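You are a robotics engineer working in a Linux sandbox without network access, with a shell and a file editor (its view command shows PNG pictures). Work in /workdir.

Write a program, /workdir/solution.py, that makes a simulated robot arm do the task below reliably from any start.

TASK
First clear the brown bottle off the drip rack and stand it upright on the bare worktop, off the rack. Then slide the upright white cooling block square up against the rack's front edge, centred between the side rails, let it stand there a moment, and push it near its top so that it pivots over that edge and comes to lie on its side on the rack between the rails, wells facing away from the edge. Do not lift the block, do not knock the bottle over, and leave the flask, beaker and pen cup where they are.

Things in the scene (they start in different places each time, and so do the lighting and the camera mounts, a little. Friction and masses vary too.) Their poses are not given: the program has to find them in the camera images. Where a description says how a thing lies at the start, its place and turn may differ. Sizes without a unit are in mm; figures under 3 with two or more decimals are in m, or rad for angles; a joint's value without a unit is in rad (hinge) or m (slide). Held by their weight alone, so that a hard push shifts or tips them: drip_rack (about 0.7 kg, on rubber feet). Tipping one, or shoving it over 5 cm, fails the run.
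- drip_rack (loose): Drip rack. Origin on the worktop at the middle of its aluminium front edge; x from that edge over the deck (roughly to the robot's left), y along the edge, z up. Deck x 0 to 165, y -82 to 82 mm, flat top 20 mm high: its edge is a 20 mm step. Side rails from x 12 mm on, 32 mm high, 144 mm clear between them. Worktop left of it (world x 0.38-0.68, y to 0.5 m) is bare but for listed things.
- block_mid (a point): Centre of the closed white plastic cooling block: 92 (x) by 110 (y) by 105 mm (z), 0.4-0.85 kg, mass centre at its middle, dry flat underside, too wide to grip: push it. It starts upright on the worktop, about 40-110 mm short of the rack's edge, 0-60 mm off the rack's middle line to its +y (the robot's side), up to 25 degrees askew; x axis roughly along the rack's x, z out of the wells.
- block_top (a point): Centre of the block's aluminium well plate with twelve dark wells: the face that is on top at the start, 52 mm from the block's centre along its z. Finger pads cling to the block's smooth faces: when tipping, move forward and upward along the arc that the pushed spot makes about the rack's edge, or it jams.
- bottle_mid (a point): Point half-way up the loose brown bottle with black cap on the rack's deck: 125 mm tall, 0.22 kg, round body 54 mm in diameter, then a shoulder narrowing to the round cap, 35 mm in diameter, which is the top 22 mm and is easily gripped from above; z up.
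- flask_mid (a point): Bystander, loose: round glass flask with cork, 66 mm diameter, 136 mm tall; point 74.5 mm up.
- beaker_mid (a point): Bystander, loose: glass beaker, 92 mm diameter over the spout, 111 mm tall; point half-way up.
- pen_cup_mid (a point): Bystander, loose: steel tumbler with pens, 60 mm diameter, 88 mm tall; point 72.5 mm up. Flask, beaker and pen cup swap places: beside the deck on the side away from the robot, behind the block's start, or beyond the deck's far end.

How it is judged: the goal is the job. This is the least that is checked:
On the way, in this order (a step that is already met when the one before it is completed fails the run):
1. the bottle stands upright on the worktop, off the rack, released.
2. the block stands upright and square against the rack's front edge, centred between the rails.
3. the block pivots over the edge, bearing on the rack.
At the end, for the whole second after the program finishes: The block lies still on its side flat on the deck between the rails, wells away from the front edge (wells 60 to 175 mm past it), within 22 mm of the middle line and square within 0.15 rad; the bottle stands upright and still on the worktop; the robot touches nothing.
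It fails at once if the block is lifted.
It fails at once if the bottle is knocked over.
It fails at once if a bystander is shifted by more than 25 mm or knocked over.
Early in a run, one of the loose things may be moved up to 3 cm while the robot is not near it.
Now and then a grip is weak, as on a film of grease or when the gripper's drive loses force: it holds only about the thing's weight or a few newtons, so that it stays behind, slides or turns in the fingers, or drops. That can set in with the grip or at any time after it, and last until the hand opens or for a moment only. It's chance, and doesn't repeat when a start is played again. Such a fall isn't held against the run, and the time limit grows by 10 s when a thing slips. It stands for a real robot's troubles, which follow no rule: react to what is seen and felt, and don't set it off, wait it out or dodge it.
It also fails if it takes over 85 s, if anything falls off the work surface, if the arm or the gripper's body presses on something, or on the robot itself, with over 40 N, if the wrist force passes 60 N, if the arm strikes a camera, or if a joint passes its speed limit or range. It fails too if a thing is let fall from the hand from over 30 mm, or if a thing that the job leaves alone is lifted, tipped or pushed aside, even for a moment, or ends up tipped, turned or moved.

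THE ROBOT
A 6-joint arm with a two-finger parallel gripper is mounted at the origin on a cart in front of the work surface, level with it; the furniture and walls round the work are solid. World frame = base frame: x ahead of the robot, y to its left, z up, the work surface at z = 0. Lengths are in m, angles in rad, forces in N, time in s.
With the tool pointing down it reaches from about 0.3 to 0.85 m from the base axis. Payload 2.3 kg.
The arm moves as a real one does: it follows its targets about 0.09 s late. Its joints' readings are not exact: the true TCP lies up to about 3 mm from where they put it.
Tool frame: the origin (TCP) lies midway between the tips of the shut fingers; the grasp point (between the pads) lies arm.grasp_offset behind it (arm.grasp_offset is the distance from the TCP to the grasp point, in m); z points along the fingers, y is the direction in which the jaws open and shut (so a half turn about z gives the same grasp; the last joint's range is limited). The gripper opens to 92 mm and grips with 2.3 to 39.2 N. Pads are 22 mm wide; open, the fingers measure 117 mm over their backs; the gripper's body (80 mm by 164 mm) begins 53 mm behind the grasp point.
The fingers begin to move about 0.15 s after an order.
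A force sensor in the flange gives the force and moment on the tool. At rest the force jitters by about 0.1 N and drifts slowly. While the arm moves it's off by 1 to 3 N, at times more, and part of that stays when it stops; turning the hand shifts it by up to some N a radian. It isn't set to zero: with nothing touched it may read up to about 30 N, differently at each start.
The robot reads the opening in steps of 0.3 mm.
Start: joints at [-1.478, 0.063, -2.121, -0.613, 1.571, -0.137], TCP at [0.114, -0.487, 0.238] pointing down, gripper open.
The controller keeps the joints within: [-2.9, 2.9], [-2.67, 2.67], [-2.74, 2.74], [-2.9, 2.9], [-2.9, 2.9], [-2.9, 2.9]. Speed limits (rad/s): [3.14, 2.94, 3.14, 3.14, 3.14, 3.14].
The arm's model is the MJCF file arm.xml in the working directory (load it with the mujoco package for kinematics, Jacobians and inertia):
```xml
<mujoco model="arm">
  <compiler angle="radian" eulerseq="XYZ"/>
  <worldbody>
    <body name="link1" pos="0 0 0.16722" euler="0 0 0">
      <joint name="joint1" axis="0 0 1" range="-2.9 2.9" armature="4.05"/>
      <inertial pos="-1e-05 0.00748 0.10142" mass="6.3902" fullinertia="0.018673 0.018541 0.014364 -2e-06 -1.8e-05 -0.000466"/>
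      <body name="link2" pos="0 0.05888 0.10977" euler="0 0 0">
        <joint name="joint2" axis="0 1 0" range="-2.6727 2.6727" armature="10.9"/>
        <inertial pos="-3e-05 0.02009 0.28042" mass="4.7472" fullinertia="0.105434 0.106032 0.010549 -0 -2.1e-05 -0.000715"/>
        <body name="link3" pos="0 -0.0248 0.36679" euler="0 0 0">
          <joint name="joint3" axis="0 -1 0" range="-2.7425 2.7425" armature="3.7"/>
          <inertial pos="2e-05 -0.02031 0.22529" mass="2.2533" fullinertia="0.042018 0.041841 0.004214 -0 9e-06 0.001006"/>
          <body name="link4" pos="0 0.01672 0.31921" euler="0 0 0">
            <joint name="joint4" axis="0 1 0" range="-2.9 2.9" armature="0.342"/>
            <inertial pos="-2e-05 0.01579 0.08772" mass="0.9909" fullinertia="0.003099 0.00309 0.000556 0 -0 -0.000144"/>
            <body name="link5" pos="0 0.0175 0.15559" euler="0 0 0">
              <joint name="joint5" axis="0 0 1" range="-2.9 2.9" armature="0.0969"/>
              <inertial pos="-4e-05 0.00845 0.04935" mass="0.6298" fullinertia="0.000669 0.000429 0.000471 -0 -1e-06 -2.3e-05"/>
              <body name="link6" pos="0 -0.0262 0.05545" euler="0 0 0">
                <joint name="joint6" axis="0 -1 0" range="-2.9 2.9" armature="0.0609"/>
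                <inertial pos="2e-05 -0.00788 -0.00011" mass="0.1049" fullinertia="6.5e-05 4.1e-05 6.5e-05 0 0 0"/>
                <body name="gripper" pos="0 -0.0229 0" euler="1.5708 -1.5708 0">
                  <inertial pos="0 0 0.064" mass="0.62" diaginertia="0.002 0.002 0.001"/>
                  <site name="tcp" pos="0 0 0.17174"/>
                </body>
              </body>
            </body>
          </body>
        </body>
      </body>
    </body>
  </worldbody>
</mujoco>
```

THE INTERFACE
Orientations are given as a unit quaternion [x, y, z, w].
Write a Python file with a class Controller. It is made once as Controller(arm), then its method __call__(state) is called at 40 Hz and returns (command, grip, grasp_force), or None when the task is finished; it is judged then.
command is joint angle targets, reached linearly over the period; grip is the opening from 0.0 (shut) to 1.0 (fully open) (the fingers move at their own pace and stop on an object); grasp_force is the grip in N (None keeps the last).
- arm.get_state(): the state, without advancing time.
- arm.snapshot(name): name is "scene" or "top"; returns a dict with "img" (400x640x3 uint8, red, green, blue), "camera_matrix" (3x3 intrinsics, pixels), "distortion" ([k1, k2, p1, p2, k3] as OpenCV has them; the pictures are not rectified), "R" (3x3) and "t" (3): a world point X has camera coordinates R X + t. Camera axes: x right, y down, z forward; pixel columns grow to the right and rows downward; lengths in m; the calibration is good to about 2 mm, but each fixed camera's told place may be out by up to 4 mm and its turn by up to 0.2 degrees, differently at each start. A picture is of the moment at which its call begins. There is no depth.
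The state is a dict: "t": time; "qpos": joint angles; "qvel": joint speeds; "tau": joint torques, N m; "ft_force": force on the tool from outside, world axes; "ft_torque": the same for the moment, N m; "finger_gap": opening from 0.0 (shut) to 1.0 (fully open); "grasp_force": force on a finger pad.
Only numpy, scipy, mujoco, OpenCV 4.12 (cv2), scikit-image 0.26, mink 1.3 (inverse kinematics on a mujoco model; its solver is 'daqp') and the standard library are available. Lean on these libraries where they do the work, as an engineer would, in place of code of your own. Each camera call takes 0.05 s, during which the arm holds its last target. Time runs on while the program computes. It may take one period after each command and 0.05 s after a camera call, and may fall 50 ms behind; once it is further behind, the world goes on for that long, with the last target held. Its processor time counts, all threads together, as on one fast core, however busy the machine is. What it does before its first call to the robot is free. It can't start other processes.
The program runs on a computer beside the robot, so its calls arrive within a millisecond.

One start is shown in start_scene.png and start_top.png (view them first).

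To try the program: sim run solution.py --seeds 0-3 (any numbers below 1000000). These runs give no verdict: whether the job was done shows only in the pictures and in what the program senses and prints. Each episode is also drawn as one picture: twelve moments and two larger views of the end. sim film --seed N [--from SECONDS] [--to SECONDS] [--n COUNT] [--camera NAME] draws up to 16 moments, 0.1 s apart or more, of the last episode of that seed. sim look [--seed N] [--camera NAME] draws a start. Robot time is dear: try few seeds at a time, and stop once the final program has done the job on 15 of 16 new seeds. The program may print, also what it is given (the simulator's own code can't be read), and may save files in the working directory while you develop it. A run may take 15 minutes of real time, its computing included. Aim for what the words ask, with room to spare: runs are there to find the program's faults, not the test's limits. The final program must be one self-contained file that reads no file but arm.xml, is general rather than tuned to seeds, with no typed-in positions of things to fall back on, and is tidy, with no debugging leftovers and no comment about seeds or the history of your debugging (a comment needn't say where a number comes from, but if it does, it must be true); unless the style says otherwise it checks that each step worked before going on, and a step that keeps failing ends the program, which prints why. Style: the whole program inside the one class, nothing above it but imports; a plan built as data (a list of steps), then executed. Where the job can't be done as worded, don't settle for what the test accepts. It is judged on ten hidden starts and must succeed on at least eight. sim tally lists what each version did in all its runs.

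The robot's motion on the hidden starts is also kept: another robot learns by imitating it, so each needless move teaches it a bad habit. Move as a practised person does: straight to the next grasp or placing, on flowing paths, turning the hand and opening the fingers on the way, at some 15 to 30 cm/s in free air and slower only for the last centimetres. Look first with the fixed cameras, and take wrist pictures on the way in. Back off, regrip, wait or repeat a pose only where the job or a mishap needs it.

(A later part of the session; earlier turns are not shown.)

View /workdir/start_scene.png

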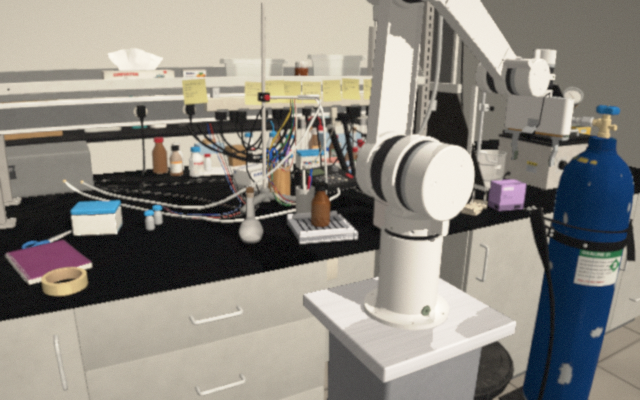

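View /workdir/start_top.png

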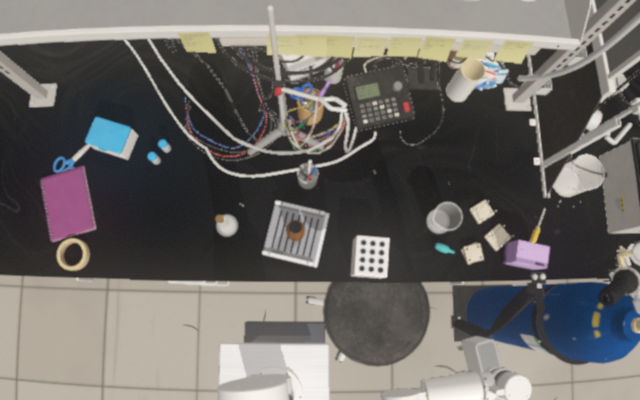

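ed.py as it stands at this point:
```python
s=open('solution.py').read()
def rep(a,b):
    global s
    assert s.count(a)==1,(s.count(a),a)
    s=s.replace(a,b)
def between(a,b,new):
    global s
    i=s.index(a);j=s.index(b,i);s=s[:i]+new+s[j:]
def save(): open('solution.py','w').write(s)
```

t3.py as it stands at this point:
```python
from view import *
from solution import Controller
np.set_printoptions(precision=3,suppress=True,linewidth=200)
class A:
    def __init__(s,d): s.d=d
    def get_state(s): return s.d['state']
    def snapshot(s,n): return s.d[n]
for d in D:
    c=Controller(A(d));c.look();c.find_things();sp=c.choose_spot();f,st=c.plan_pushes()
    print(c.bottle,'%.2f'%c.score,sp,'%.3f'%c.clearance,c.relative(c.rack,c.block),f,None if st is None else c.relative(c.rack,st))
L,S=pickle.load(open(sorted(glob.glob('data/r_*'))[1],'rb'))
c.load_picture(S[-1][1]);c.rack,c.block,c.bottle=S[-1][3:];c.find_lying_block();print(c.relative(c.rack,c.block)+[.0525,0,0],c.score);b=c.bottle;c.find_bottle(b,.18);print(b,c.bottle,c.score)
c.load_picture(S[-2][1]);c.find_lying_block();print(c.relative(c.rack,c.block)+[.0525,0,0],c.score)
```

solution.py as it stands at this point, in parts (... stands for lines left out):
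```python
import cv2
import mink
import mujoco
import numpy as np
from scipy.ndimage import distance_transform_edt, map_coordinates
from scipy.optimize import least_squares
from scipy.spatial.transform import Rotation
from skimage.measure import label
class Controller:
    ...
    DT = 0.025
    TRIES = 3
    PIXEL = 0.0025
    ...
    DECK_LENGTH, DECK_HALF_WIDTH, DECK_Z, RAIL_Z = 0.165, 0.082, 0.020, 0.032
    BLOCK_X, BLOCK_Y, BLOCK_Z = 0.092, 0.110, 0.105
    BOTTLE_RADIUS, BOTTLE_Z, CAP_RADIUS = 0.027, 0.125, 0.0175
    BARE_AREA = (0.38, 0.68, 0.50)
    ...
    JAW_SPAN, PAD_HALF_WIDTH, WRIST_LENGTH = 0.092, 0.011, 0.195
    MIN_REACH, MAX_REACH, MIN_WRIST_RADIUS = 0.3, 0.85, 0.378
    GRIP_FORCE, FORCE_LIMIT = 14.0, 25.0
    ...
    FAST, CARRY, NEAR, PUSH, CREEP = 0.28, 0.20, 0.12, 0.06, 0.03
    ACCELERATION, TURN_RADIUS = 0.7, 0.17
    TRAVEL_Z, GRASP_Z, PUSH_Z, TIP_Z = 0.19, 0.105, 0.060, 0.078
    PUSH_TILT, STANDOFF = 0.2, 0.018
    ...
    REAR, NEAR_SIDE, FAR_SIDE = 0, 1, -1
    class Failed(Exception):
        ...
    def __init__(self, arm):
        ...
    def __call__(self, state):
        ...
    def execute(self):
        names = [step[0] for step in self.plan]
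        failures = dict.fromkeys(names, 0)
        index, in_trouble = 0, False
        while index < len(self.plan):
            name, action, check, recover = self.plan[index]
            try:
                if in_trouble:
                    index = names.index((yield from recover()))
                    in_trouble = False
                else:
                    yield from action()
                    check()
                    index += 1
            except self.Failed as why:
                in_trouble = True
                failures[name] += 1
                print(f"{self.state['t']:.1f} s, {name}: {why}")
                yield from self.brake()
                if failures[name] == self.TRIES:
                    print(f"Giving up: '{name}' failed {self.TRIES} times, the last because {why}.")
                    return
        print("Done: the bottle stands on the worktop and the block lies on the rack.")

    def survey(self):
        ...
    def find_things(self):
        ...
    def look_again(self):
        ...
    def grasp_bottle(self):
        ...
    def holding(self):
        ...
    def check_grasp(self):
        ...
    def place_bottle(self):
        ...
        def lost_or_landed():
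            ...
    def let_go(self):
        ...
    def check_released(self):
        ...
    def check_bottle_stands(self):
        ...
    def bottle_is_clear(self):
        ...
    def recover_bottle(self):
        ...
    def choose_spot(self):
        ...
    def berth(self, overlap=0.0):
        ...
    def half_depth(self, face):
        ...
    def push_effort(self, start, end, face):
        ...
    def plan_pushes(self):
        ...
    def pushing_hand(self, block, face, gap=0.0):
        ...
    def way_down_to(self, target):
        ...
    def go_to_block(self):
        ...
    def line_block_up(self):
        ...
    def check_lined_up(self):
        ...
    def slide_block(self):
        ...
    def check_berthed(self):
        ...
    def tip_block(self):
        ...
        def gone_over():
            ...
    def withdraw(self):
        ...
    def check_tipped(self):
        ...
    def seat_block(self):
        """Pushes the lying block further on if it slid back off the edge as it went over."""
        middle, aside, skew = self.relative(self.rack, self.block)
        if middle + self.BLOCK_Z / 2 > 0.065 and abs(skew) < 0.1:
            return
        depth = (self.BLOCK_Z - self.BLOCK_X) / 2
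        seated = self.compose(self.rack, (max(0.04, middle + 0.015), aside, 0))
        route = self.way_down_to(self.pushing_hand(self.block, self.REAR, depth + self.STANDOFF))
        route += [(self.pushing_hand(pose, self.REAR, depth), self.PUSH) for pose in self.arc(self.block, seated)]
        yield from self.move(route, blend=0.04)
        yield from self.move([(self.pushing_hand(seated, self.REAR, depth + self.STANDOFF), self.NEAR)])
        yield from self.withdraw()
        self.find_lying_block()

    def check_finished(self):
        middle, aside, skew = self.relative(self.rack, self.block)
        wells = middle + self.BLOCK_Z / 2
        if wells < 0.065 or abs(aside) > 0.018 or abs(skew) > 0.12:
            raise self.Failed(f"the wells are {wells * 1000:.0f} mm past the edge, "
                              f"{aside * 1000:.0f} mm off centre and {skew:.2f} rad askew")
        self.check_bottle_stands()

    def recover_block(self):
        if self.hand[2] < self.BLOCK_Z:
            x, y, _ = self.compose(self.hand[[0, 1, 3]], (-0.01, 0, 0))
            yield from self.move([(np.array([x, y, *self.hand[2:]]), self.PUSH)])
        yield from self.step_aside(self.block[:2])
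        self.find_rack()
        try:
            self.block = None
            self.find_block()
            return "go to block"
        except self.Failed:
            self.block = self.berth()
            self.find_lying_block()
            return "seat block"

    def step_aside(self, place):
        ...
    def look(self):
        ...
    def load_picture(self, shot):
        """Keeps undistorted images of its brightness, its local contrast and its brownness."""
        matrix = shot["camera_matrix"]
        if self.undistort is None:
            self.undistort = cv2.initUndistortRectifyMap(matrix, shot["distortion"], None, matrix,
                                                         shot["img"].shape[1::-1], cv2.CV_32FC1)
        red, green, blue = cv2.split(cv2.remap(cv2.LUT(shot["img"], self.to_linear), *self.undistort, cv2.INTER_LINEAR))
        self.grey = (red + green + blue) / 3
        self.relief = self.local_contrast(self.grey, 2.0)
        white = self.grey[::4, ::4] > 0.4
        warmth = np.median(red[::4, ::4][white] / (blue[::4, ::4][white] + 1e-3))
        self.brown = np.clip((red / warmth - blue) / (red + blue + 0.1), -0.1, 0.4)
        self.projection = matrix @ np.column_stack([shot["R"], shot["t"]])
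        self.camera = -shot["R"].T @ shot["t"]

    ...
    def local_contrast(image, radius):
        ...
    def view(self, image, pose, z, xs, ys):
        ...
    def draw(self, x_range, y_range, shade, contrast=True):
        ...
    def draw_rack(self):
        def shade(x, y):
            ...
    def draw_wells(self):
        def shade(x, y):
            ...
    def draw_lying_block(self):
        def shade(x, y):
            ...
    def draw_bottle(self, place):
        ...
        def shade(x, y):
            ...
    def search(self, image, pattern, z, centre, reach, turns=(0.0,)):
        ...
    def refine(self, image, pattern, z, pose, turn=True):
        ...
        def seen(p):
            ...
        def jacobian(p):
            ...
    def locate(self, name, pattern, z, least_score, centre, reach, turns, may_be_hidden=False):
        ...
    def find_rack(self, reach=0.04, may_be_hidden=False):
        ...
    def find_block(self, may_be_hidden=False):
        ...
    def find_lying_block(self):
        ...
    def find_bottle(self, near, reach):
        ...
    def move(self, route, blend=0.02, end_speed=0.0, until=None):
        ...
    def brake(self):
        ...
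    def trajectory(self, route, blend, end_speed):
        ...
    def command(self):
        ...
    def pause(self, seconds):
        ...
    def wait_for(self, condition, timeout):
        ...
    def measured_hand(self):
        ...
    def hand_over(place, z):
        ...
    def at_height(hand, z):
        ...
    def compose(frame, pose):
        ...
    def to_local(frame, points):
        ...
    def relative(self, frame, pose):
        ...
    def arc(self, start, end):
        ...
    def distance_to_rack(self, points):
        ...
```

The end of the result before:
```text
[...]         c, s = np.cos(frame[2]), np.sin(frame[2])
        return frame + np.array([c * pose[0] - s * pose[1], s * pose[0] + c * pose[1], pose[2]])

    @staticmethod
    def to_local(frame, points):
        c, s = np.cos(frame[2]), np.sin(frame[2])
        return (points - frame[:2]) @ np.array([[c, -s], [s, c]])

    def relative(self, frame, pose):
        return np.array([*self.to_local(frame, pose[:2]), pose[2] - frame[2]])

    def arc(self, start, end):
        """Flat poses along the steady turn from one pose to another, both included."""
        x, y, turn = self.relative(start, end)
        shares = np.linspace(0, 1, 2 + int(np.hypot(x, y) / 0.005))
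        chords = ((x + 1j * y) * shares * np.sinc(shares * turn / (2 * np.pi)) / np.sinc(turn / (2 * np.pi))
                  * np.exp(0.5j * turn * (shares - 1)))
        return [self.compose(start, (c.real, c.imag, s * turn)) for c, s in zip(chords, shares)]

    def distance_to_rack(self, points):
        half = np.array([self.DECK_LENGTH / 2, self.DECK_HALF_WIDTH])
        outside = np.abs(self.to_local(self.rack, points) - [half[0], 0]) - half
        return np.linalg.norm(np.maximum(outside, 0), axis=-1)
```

```bash
cd /workdir; python - <<'E'
from ed import *
rep('''        white = self.grey[::4, ::4] > 0.4
''','''        white = self.grey[::4, ::4] >= np.quantile(self.grey[::4, ::4], 0.85)
''')
save()
E
sed -i "s/'%.2f'%c.score,sp,'%.3f'%c.clearance/sp/; /^L,S/,\$d" t3.py; python t3.py | head -5
cat > sp.py <<'E'
import pickle,glob,numpy as np,sys
np.set_printoptions(precision=0,suppress=True,linewidth=220)
L,S=pickle.load(open(sorted(glob.glob('data/r_*'))[-1],'rb'))
v=np.linalg.norm(np.diff(L[:,6:9],axis=0),axis=1)/np.diff(L[:,0])*100
for t in range(int(L[-1,0])+1): print(t,v[(L[1:,0]>=t)&(L[1:,0]<t+1)][::2])
E
python sp.py | head -12
```

```text
[0.536 0.104 0.02 ] [0.604 0.23 ] [-0.137  0.027 -0.076] 0 None
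[ 0.523 -0.067  0.02 ] [0.572 0.089] [-0.143  0.004 -0.26 ] 0 None
[0.56  0.037 0.02 ] [0.436 0.159] [-0.12   0.045 -0.384] 0 None
[0.456 0.044 0.02 ] [0.548 0.146] [-0.15   0.026 -0.295] 0 None
[0.47  0.053 0.02 ] [0.564 0.201] [-0.136  0.025 -0.067] 0 None
0 [ 0.  0.  1.  3.  6. 10. 14. 17. 20. 23. 26. 27. 27. 27. 26. 26. 26. 26. 26.]
1 [26. 26. 26. 26. 26. 26. 26. 26. 26. 26. 26. 26. 26. 26. 26. 26. 26. 26. 26. 26.]
2 [26. 26. 26. 26. 24. 14. 19. 24. 26. 27. 27. 26. 26. 26. 26. 26. 25. 22. 18.]
3 [16. 13. 13. 13. 13. 13. 13. 12. 12. 11. 10.  7.  3.  1.  2.  2.  1.  1.  1.  0.]
4 [ 0.  0.  0.  0.  1.  2.  6. 11. 14. 14. 11. 11. 14. 17. 20. 20. 20. 20. 19. 19.]
5 [19. 19. 19. 19. 18. 16. 12.  9.  9. 11. 12. 11. 10.  8.  7.  6.  5.  4.  3.  0.]
6 [ 1.  1.  0.  0.  0.  0.  0.  0.  0.  0.  0.  0.  1.  3.  6. 12. 16. 20. 23.]
7 [24. 21. 16. 14. 13. 14. 17. 20. 23. 25. 25. 23. 13. 17. 23. 25. 26. 25. 25.]
8 [25. 25. 25. 25. 25. 25. 25. 25. 25. 25. 25. 25. 25. 25. 25. 25. 25. 25. 24. 23.]
9 [20. 17. 14. 14. 15. 15. 17. 20. 22. 22. 21. 20. 19. 16. 12.  8.  1.  2.  3.]
10 [5. 7. 8. 7. 6. 5. 5. 5. 6. 6. 6. 6. 6. 6. 6. 6. 6. 6. 6. 6.]
11 [6. 6. 6. 6. 6. 6. 6. 6. 6. 6. 6. 6. 6. 6. 6. 6. 3. 2. 2.]
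```

```bash
cd /workdir; python - <<'E'
from ed import *
rep('''        print("Done: the bottle stands on the worktop and the block lies on the rack.")''','''        print(f"Done: the bottle stands on the worktop and the block lies on the rack, {self.describe_lie()}.")''')
between("    def check_finished","    def recover_block",'''    def lie(self):
        """How far the lying block's wells are past the edge, and how far it is off centre and askew."""
        return self.relative(self.rack, self.block) + [self.BLOCK_Z / 2, 0, 0]

    def describe_lie(self):
        wells, aside, skew = self.lie()
        return f"wells {wells * 1000:.0f} mm past the edge, {aside * 1000:.0f} mm off centre, {skew:.2f} rad askew"

    def is_seated(self):
        wells, aside, skew = self.lie()
        return wells > 0.065 and abs(aside) < 0.018 and abs(skew) < 0.1

    def check_finished(self):
        if not self.is_seated():
            raise self.Failed(f"the block lies badly: {self.describe_lie()}")
        self.check_bottle_stands()

''')
between('''        middle, aside, skew = self.relative(self.rack, self.block)
        if middle''',"        depth = (self.BLOCK_Z",'''        if self.is_seated():
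            return
        middle, aside, _ = self.relative(self.rack, self.block)
''')
save()
E
sed -n 312,450p solution.py; sim run solution.py --seeds 100-107 | sed 's/(forces.*limit)//'
```

```text
        beside = self.pushing_hand(self.block, self.face, self.STANDOFF)
        behind = self.pushing_hand(self.block, self.REAR, self.STANDOFF + 0.006)
        corner = (beside + behind) / 2
        corner[:2] = self.compose(self.block, (-0.074, 0.080 * self.face, 0))[:2]
        yield from self.move([(beside, self.NEAR), (corner, self.CARRY), (behind, self.CARRY)], blend=0.04)
        self.look()

    def check_lined_up(self):
        self.find_block()
        self.find_rack()
        start, goal = self.relative(self.rack, self.block), self.relative(self.rack, self.berth())
        if abs(start[1]) > 0.008 + 0.8 * (goal[0] - start[0]):
            raise self.Failed("the block is too far off the rack's middle line")
        behind, aside, _ = self.relative(self.block, self.hand[[0, 1, 3]])
        if behind > -self.BLOCK_X / 2 or abs(aside) > 0.03:
            raise self.Failed("the hand is not behind the block")

    def slide_block(self):
        """Steers the block up to the edge; the last bit goes by the gap that the camera measures."""
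        poses = self.arc(self.block, self.berth())
        poses = poses[:1] + [pose for pose in poses[1:] if np.linalg.norm(pose[:2] - poses[-1][:2]) > 0.012]
        route = [(self.pushing_hand(self.block, self.REAR, self.STANDOFF / 2), self.PUSH)]
        route += [(self.pushing_hand(pose, self.REAR), self.PUSH) for pose in poses]
        yield from self.move(route, end_speed=self.CREEP)
        self.block = poses[-1]
        self.look()
        self.find_block()
        for _ in range(self.TRIES):
            behind, aside, skew = self.relative(self.block, self.seen_hand[[0, 1, 3]])
            leading_finger = 0.04 * abs(np.sin(skew))
            x, y, yaw = self.compose(self.berth(overlap=0.001), (behind + leading_finger, aside, 0))
            yield from self.move([(np.array([x, y, self.PUSH_Z, yaw, self.PUSH_TILT]), self.CREEP)])
            yield from self.pause(0.2)
            self.look()
            self.find_block()
            self.find_rack(reach=0.0075)
            gap, _, skew = self.relative(self.block, self.berth())
            if gap < 0.0012 and abs(skew) < 0.03:
                return

    def check_berthed(self):
        gap, aside, skew = self.relative(self.block, self.berth())
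        if gap > 0.0025 or abs(aside) > 0.010 or abs(skew) > 0.05:
            raise self.Failed(f"the block is {gap * 1000:.0f} mm from the edge, "
                              f"{aside * 1000:.0f} mm off centre and {skew:.2f} rad askew")

    def tip_block(self):
        """Lets the block stand while the fingers rise, then follows the pushed spot's arc about the edge."""
        forward = np.array([np.cos(self.rack[2]), np.sin(self.rack[2]), 0, 0, 0])
        up = np.array([0, 0, 1.0, 0, 0])
        start = self.at_height(self.hand, self.TIP_Z) - 0.001 * forward
        yield from self.move([(self.hand - 0.008 * forward, self.PUSH), (start - 0.007 * forward, self.PUSH),
                              (start - 0.004 * forward, self.CREEP)], blend=0.005)
        yield from self.pause(0.3)
        # The arc widens a little, so that the pads draw the block up the edge and never wedge it.
        rise = self.TIP_Z + self.PAD_HALF_WIDTH * np.sin(self.PUSH_TILT) - self.DECK_Z
        angles = np.linspace(0, np.radians(83), 29)
        reach = rise + 0.006 * angles / angles[-1]
        ahead = self.BLOCK_X * (1 - np.cos(angles)) + reach * np.sin(angles)
        above = self.BLOCK_X * np.sin(angles) + reach * np.cos(angles) - rise
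        route = [(start + a * forward + b * up, self.PUSH if i else self.CREEP)
                 for i, (a, b) in enumerate(zip(ahead, above))]
        loads = []

        def gone_over():
            """Past the top of the arc, the pads are free of the block or only hold it back."""
            loads.append(self.state["grasp_force"])
            past_top = (self.hand - start) @ forward > self.BLOCK_X + 0.015
            return past_top and (max(loads[-4:]) < 0.01 or loads[-1] > 2.5)

        yield from self.move(route, until=gone_over)
        yield from self.withdraw()

    def withdraw(self):
        """Takes the hand up and back, out of the camera's view of the rack, and looks."""
        x, y, yaw = self.compose(self.rack, (-0.14, 0, 0))
        clear = np.array([x, y, self.TRAVEL_Z - 0.015, yaw, self.PUSH_TILT])
        yield from self.move([(self.at_height(self.hand, clear[2] - 0.015), self.CARRY), (clear, self.FAST)], blend=0.04)
        yield from self.pause(0.1)
        self.look()

    def check_tipped(self):
        self.find_lying_block()

    def seat_block(self):
        """Pushes the lying block further on if it slid back off the edge as it went over."""
        if self.is_seated():
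            return
        middle, aside, _ = self.relative(self.rack, self.block)
        depth = (self.BLOCK_Z - self.BLOCK_X) / 2
        seated = self.compose(self.rack, (max(0.04, middle + 0.015), aside, 0))
        route = self.way_down_to(self.pushing_hand(self.block, self.REAR, depth + self.STANDOFF))
        route += [(self.pushing_hand(pose, self.REAR, depth), self.PUSH) for pose in self.arc(self.block, seated)]
        yield from self.move(route, blend=0.04)
        yield from self.move([(self.pushing_hand(seated, self.REAR, depth + self.STANDOFF), self.NEAR)])
        yield from self.withdraw()
        self.find_lying_block()

    def lie(self):
        """How far the lying block's wells are past the edge, and how far it is off centre and askew."""
        return self.relative(self.rack, self.block) + [self.BLOCK_Z / 2, 0, 0]

    def describe_lie(self):
        wells, aside, skew = self.lie()
        return f"wells {wells * 1000:.0f} mm past the edge, {aside * 1000:.0f} mm off centre, {skew:.2f} rad askew"

    def is_seated(self):
        wells, aside, skew = self.lie()
        return wells > 0.065 and abs(aside) < 0.018 and abs(skew) < 0.1

    def check_finished(self):
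        if not self.is_seated():
            raise self.Failed(f"the block lies badly: {self.describe_lie()}")
        self.check_bottle_stands()

    def recover_block(self):
        if self.hand[2] < self.BLOCK_Z:
            x, y, _ = self.compose(self.hand[[0, 1, 3]], (-0.01, 0, 0))
            yield from self.move([(np.array([x, y, *self.hand[2:]]), self.PUSH)])
        yield from self.step_aside(self.block[:2])
        self.find_rack()
        try:
            self.block = None
            self.find_block()
            return "go to block"
        except self.Failed:
            self.block = self.berth()
            self.find_lying_block()
            return "seat block"

    def step_aside(self, place):
        """Takes the hand up and to the right of a place, so that the camera sees it, and looks."""
        height = max(self.hand[2], self.TRAVEL_Z)
        aside = np.array([place[0] - 0.02, place[1] - 0.23, height, *self.hand[3:]])
        yield from self.move([(self.at_height(self.hand, height), self.CARRY), (aside, self.FAST)], blend=0.03)
        yield from self.pause(0.1)
        self.look()

    # ------------------------------------------------------------------ seeing
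seed 100: ran (20.67 s)
  peaks : {'wrist_N': 12.19, 'joint_speed': 0.41}
  printed:
    Done: the bottle stands on the worktop and the block lies on the rack, wells 73 mm past the edge, -1 mm off centre, 0.00 rad askew.
seed 101: ran (19.22 s)
  peaks : {'wrist_N': 6.77, 'joint_speed': 0.4}
  printed:
    Done: the bottle stands on the worktop and the block lies on the rack, wells 66 mm past the edge, 2 mm off centre, 0.01 rad askew.
seed 102: ran (17.9 s)
  peaks : {'wrist_N': 7.76, 'joint_speed': 0.45}
  printed:
    Done: the bottle stands on the worktop and the block lies on the rack, wells 67 mm past the edge, 5 mm off centre, -0.01 rad askew.
seed 103: ran (17.8 s)
  peaks : {'wrist_N': 7.69, 'joint_speed': 0.45}
  printed:
    Done: the bottle stands on the worktop and the block lies on the rack, wells 69 mm past the edge, 3 mm off centre, -0.01 rad askew.
seed 104: ran (21.0 s)
  peaks : {'wrist_N': 8.27, 'joint_speed': 0.42}
  printed:
    Done: the bottle stands on the worktop and the block lies on the rack, wells 73 mm past the edge, 0 mm off centre, 0.01 rad askew.
seed 105: ran (18.37 s)
  peaks : {'wrist_N': 9.46, 'joint_speed': 0.33}
  printed:
    Done: the bottle stands on the worktop and the block lies on the rack, wells 70 mm past the edge, -4 mm off centre, 0.01 rad askew.
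seed 106: ran (21.35 s)
  peaks : {'wrist_N': 15.02, 'joint_speed': 0.37}
  printed:
    Done: the bottle stands on the worktop and the block lies on the rack, wells 74 mm past the edge, 1 mm off centre, 0.01 rad askew.
seed 107: ran (20.85 s)
  peaks : {'wrist_N': 15.35, 'joint_speed': 0.38}
  printed:
    Done: the bottle stands on the worktop and the block lies on the rack, wells 74 mm past the edge, 1 mm off centre, 0.01 rad askew.
seed 100 drawn, picture: /workdir/pics/film_38_100.png
seed 101 drawn, picture: /workdir/pics/film_38_101.png
seed 102 drawn, picture: /workdir/pics/film_38_102.png
seed 103 drawn, picture: /workdir/pics/film_38_103.png
seed 104 drawn, picture: /workdir/pics/film_38_104.png
seed 105 drawn, picture: /workdir/pics/film_38_105.png
seed 106 drawn, picture: /workdir/pics/film_38_106.png
seed 107 drawn, picture: /workdir/pics/film_38_107.png
8 run
```

```bash
cd /workdir; cat > cmp.py <<'E'
import sys,glob,subprocess,cv2,numpy as np
T=[]
for s in range(int(sys.argv[1]),int(sys.argv[2])+1):
    p=subprocess.run(['sim','look','--seed',str(s),'--camera','top'],capture_output=True,text=True).stdout.split()[-1]
    a=cv2.imread(p);f=cv2.imread(sorted(glob.glob(f'pics/film_*_{s}.png'))[-1])
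    A=cv2.resize(a[125:290,185:480],None,fx=1.6,fy=1.6,interpolation=2)
    B=cv2.resize(f[675+140:675+325,150:480],A.shape[1::-1],interpolation=2);cv2.putText(A,str(s),(5,20),0,.6,(0,255,255),2)
    T.append(np.hstack([A,np.uint8(255*(B/255)**.7)]))
cv2.imwrite('m.png',np.vstack([np.hstack(T[i:i+2]) for i in range(0,len(T),2)]))
E
python cmp.py 100 107
```

View /workdir/m.png

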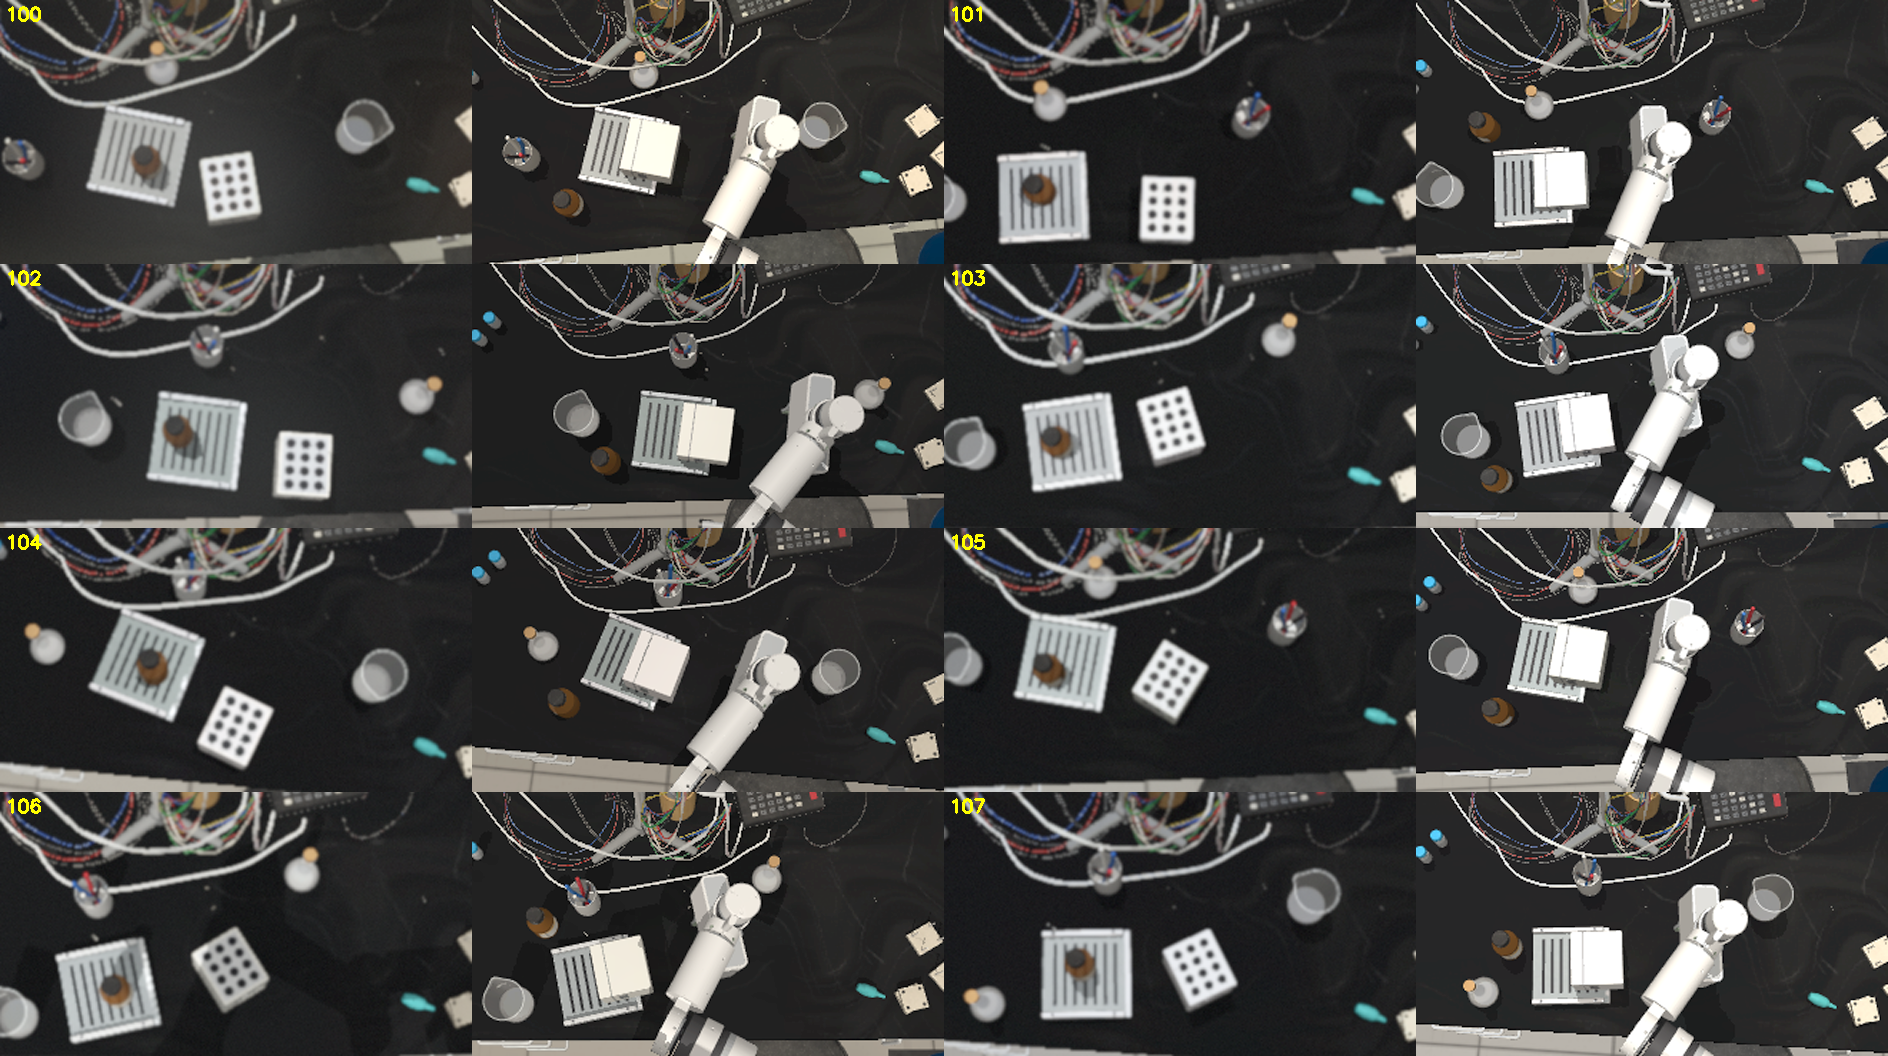

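```bash
cd /workdir; python - <<'E'
import pickle,glob,cv2,numpy as np
T=[]
for f in sorted(glob.glob('data/r_*'))[2:]:
    L,S=pickle.load(open(f,'rb'));a=S[0][1]['img'].mean(-1);b=S[-1][1]['img'].mean(-1)
    T.append(cv2.resize(np.uint8(np.dstack([a,a,b]))[125:290,170:490],None,fx=1.45,fy=1.45))
while len(T)%4:T.append(T[0]*0)
cv2.imwrite('m.png',np.vstack([np.hstack(T[i:i+4]) for i in range(0,len(T),4)]))
E
sed -i 's/draw the block up the edge and never wedge it\./tend to draw the block up the edge, not wedge it./' solution.py; awk 'length>122' solution.py
```

View /workdir/m.png

```text
            velocity = mink.solve_ik(self.joints, [self.tcp_task], self.DT, "daqp", damping=1e-6, limits=self.joint_limits)
```

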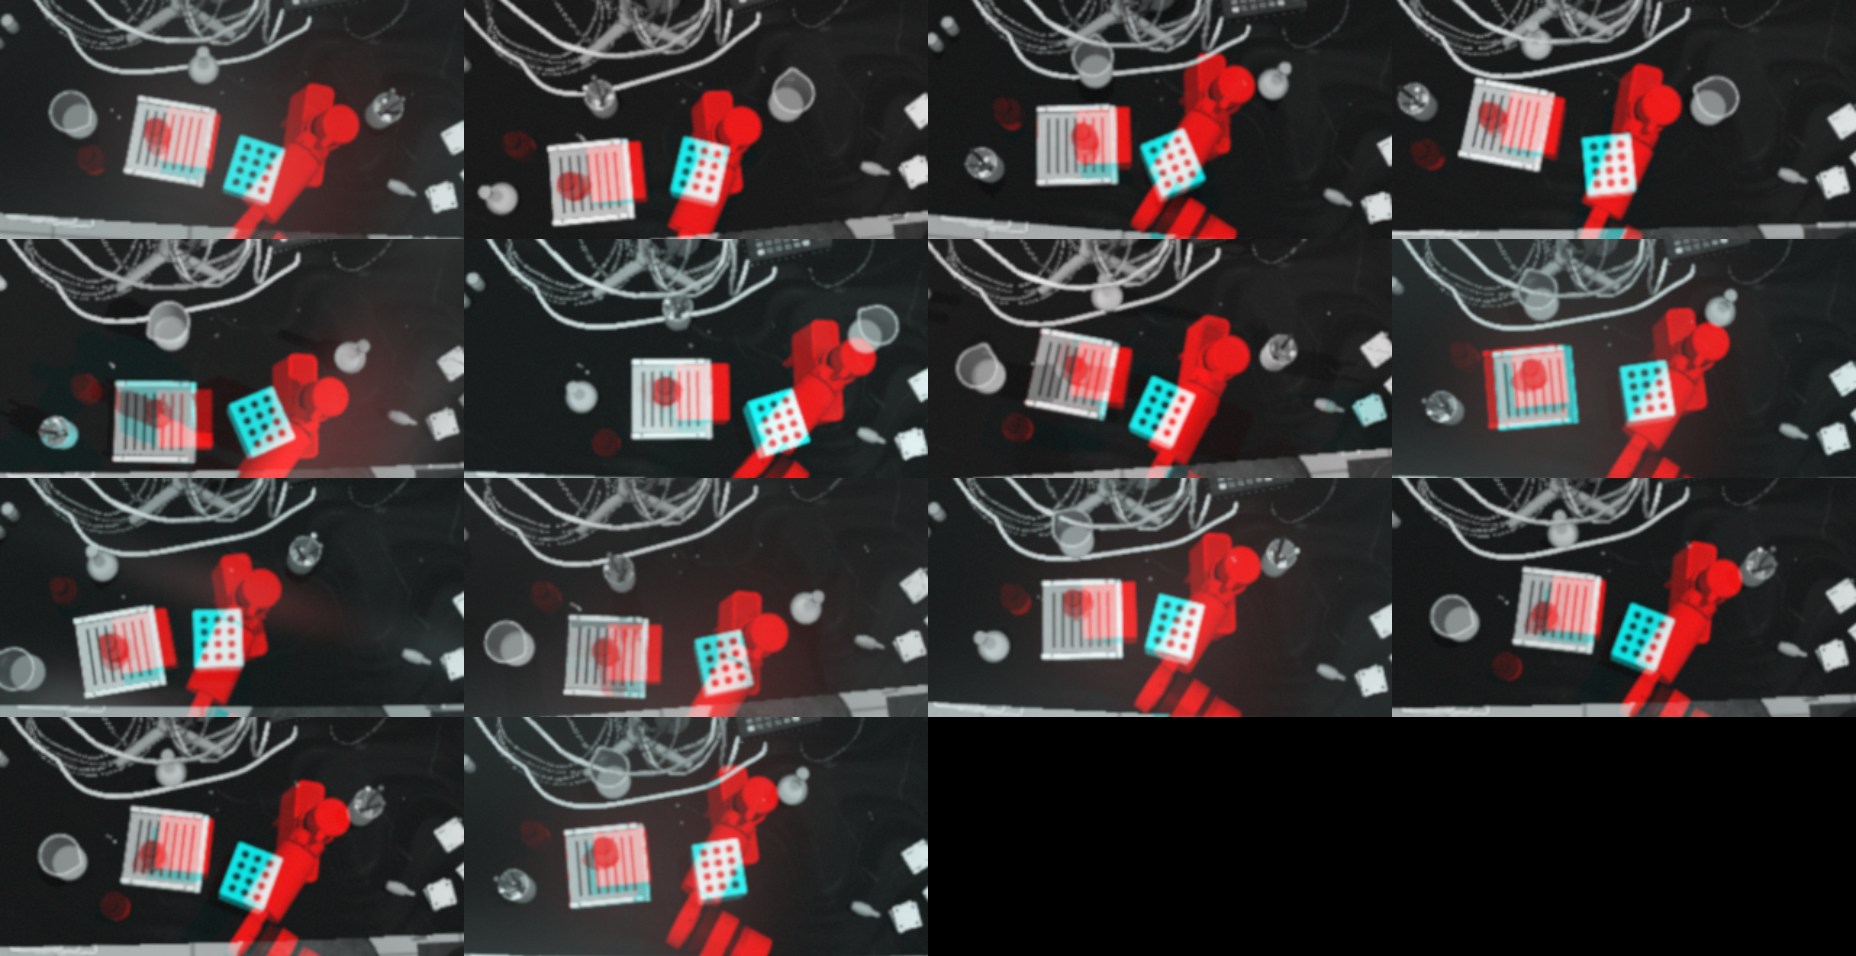

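```bash
cd /workdir; python - <<'E'
from ed import *
rep('''"daqp", damping=1e-6, limits''','''"daqp", damping=1e-6,
                                     limits''');save()
E
sim run solution.py --seeds 108-115 | sed 's/(forces.*limit)//' | grep -v drawn; python cmp.py 108 115; sim tally
```

View /workdir/m.png

```text
seed 108: ran (17.8 s)
  peaks : {'wrist_N': 7.78, 'joint_speed': 0.42}
  printed:
    Done: the bottle stands on the worktop and the block lies on the rack, wells 74 mm past the edge, 1 mm off centre, 0.01 rad askew.
seed 109: ran (21.65 s)
  peaks : {'wrist_N': 7.04, 'joint_speed': 0.4}
  printed:
    Done: the bottle stands on the worktop and the block lies on the rack, wells 70 mm past the edge, 1 mm off centre, -0.00 rad askew.
seed 110: ran (21.42 s)
  peaks : {'wrist_N': 8.95, 'joint_speed': 0.38}
  printed:
    Done: the bottle stands on the worktop and the block lies on the rack, wells 73 mm past the edge, 0 mm off centre, 0.01 rad askew.
seed 111: ran (20.42 s)
  peaks : {'wrist_N': 8.3, 'joint_speed': 0.36}
  printed:
    Done: the bottle stands on the worktop and the block lies on the rack, wells 70 mm past the edge, 2 mm off centre, 0.01 rad askew.
seed 112: ran (18.5 s)
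  peaks : {'wrist_N': 10.89, 'joint_speed': 0.36}
  printed:
    Done: the bottle stands on the worktop and the block lies on the rack, wells 71 mm past the edge, 2 mm off centre, 0.01 rad askew.
seed 113: ran (18.35 s)
  peaks : {'wrist_N': 7.68, 'joint_speed': 0.41}
  printed:
    Done: the bottle stands on the worktop and the block lies on the rack, wells 74 mm past the edge, 2 mm off centre, 0.01 rad askew.
seed 114: ran (18.45 s)
  peaks : {'wrist_N': 6.98, 'joint_speed': 0.42}
  printed:
    Done: the bottle stands on the worktop and the block lies on the rack, wells 67 mm past the edge, 3 mm off centre, -0.01 rad askew.
seed 115: ran (17.97 s)
  peaks : {'wrist_N': 6.29, 'joint_speed': 0.38}
  printed:
    Done: the bottle stands on the worktop and the block lies on the rack, wells 75 mm past the edge, -1 mm off centre, -0.00 rad askew.
8 run
version 1, grab.py: 2 runs, on seeds 0-1; peak wrist force 0 N, highest fall 0 mm, largest shift of a thing to be left alone 0 mm
version 2, grab.py: 12 runs, on seeds 2-13; peak wrist force 0 N, highest fall 0 mm, largest shift of a thing to be left alone 0 mm
version 3, dbg.py: 1 runs, on seeds 0; peak wrist force 18 N, highest fall 0 mm, largest shift of a thing to be left alone 0 mm
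version 4, dbg.py: 1 runs, on seeds 0; peak wrist force 15 N, highest fall 0 mm, largest shift of a thing to be left alone 0 mm
version 5, dbg.py: 4 runs, on seeds 6-9; peak wrist force 13 N, highest fall 0 mm, largest shift of a thing to be left alone 0 mm
version 6, dbg.py: 8 runs, on seeds 20-27; peak wrist force 11 N, highest fall 0 mm, largest shift of a thing to be left alone 0 mm
version 7, dbg.py: 2 runs, on seeds 21,27; peak wrist force 9 N, highest fall 0 mm, largest shift of a thing to be left alone 0 mm
version 8, solution.py: 8 runs, on seeds 100-107; peak wrist force 15 N, highest fall 0 mm, largest shift of a thing to be left alone 0 mm
version 9, solution.py as it stands: 8 runs, on seeds 108-115; peak wrist force 11 N, highest fall 1 mm, largest shift of a thing to be left alone 0 mm
```

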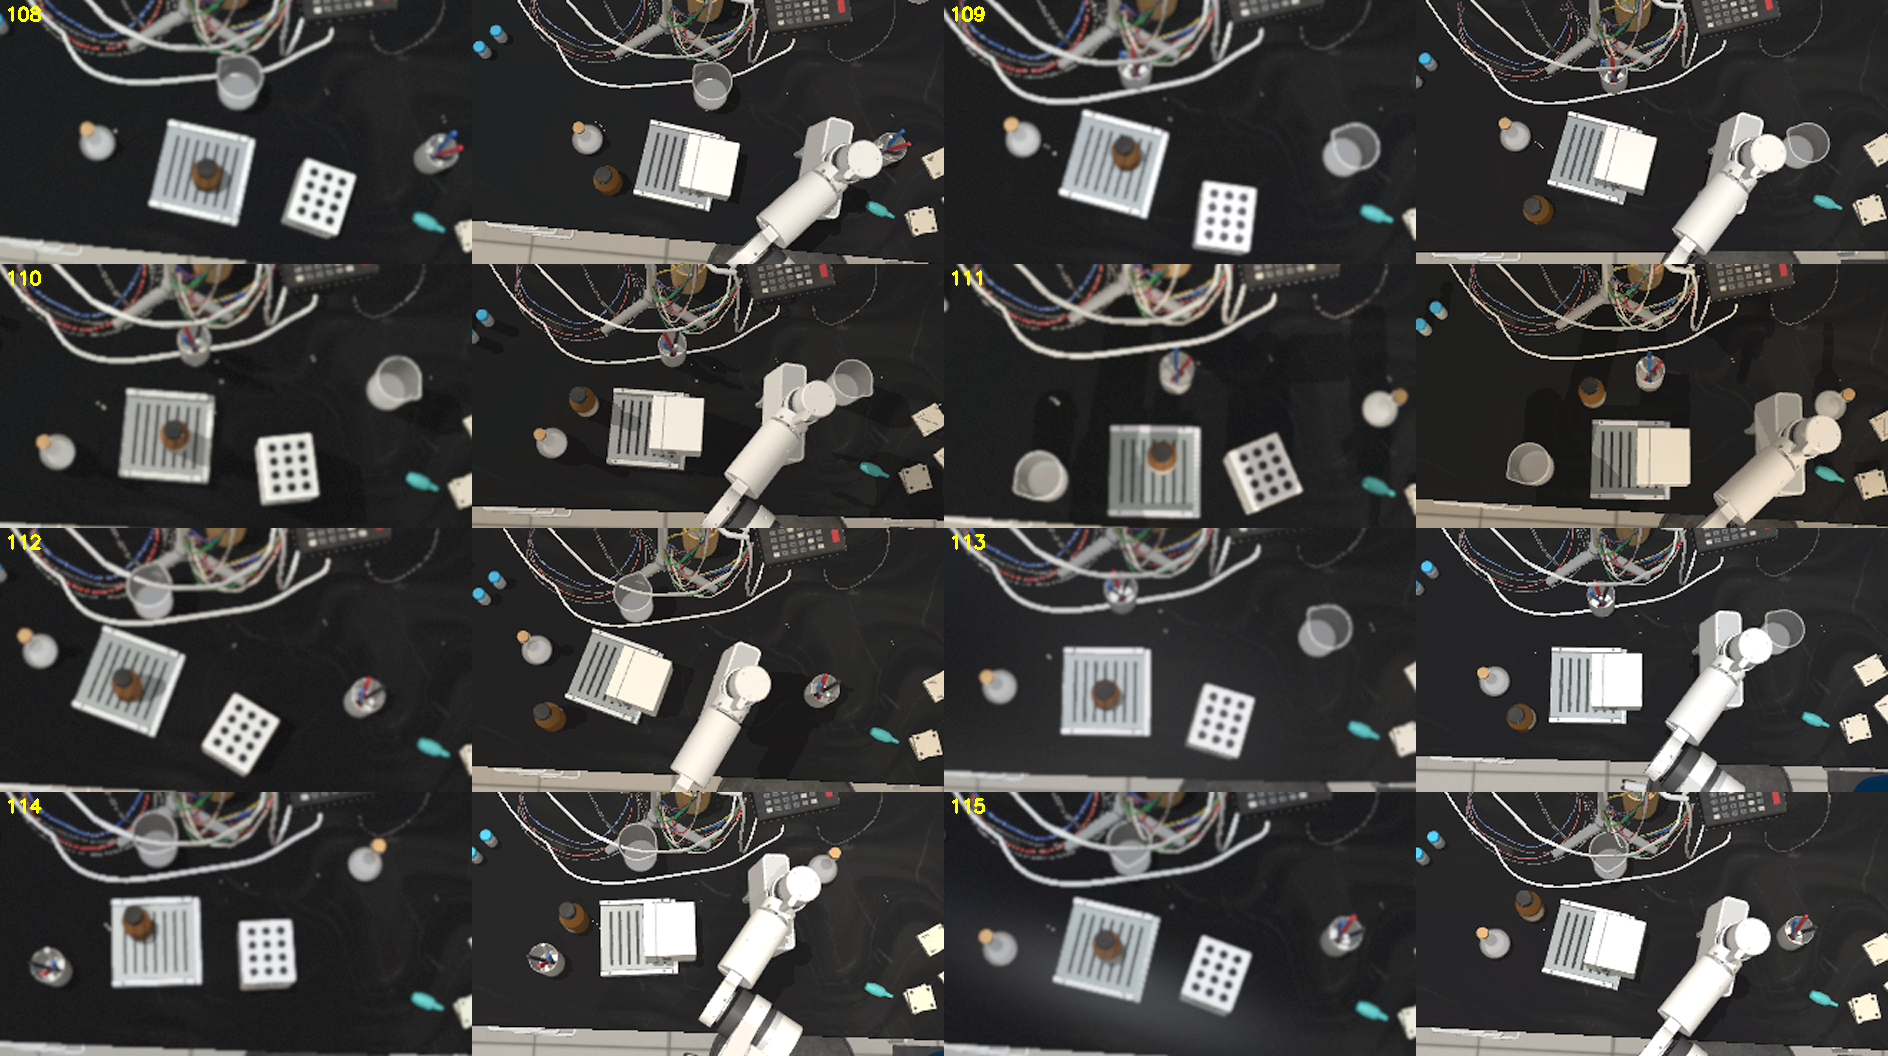

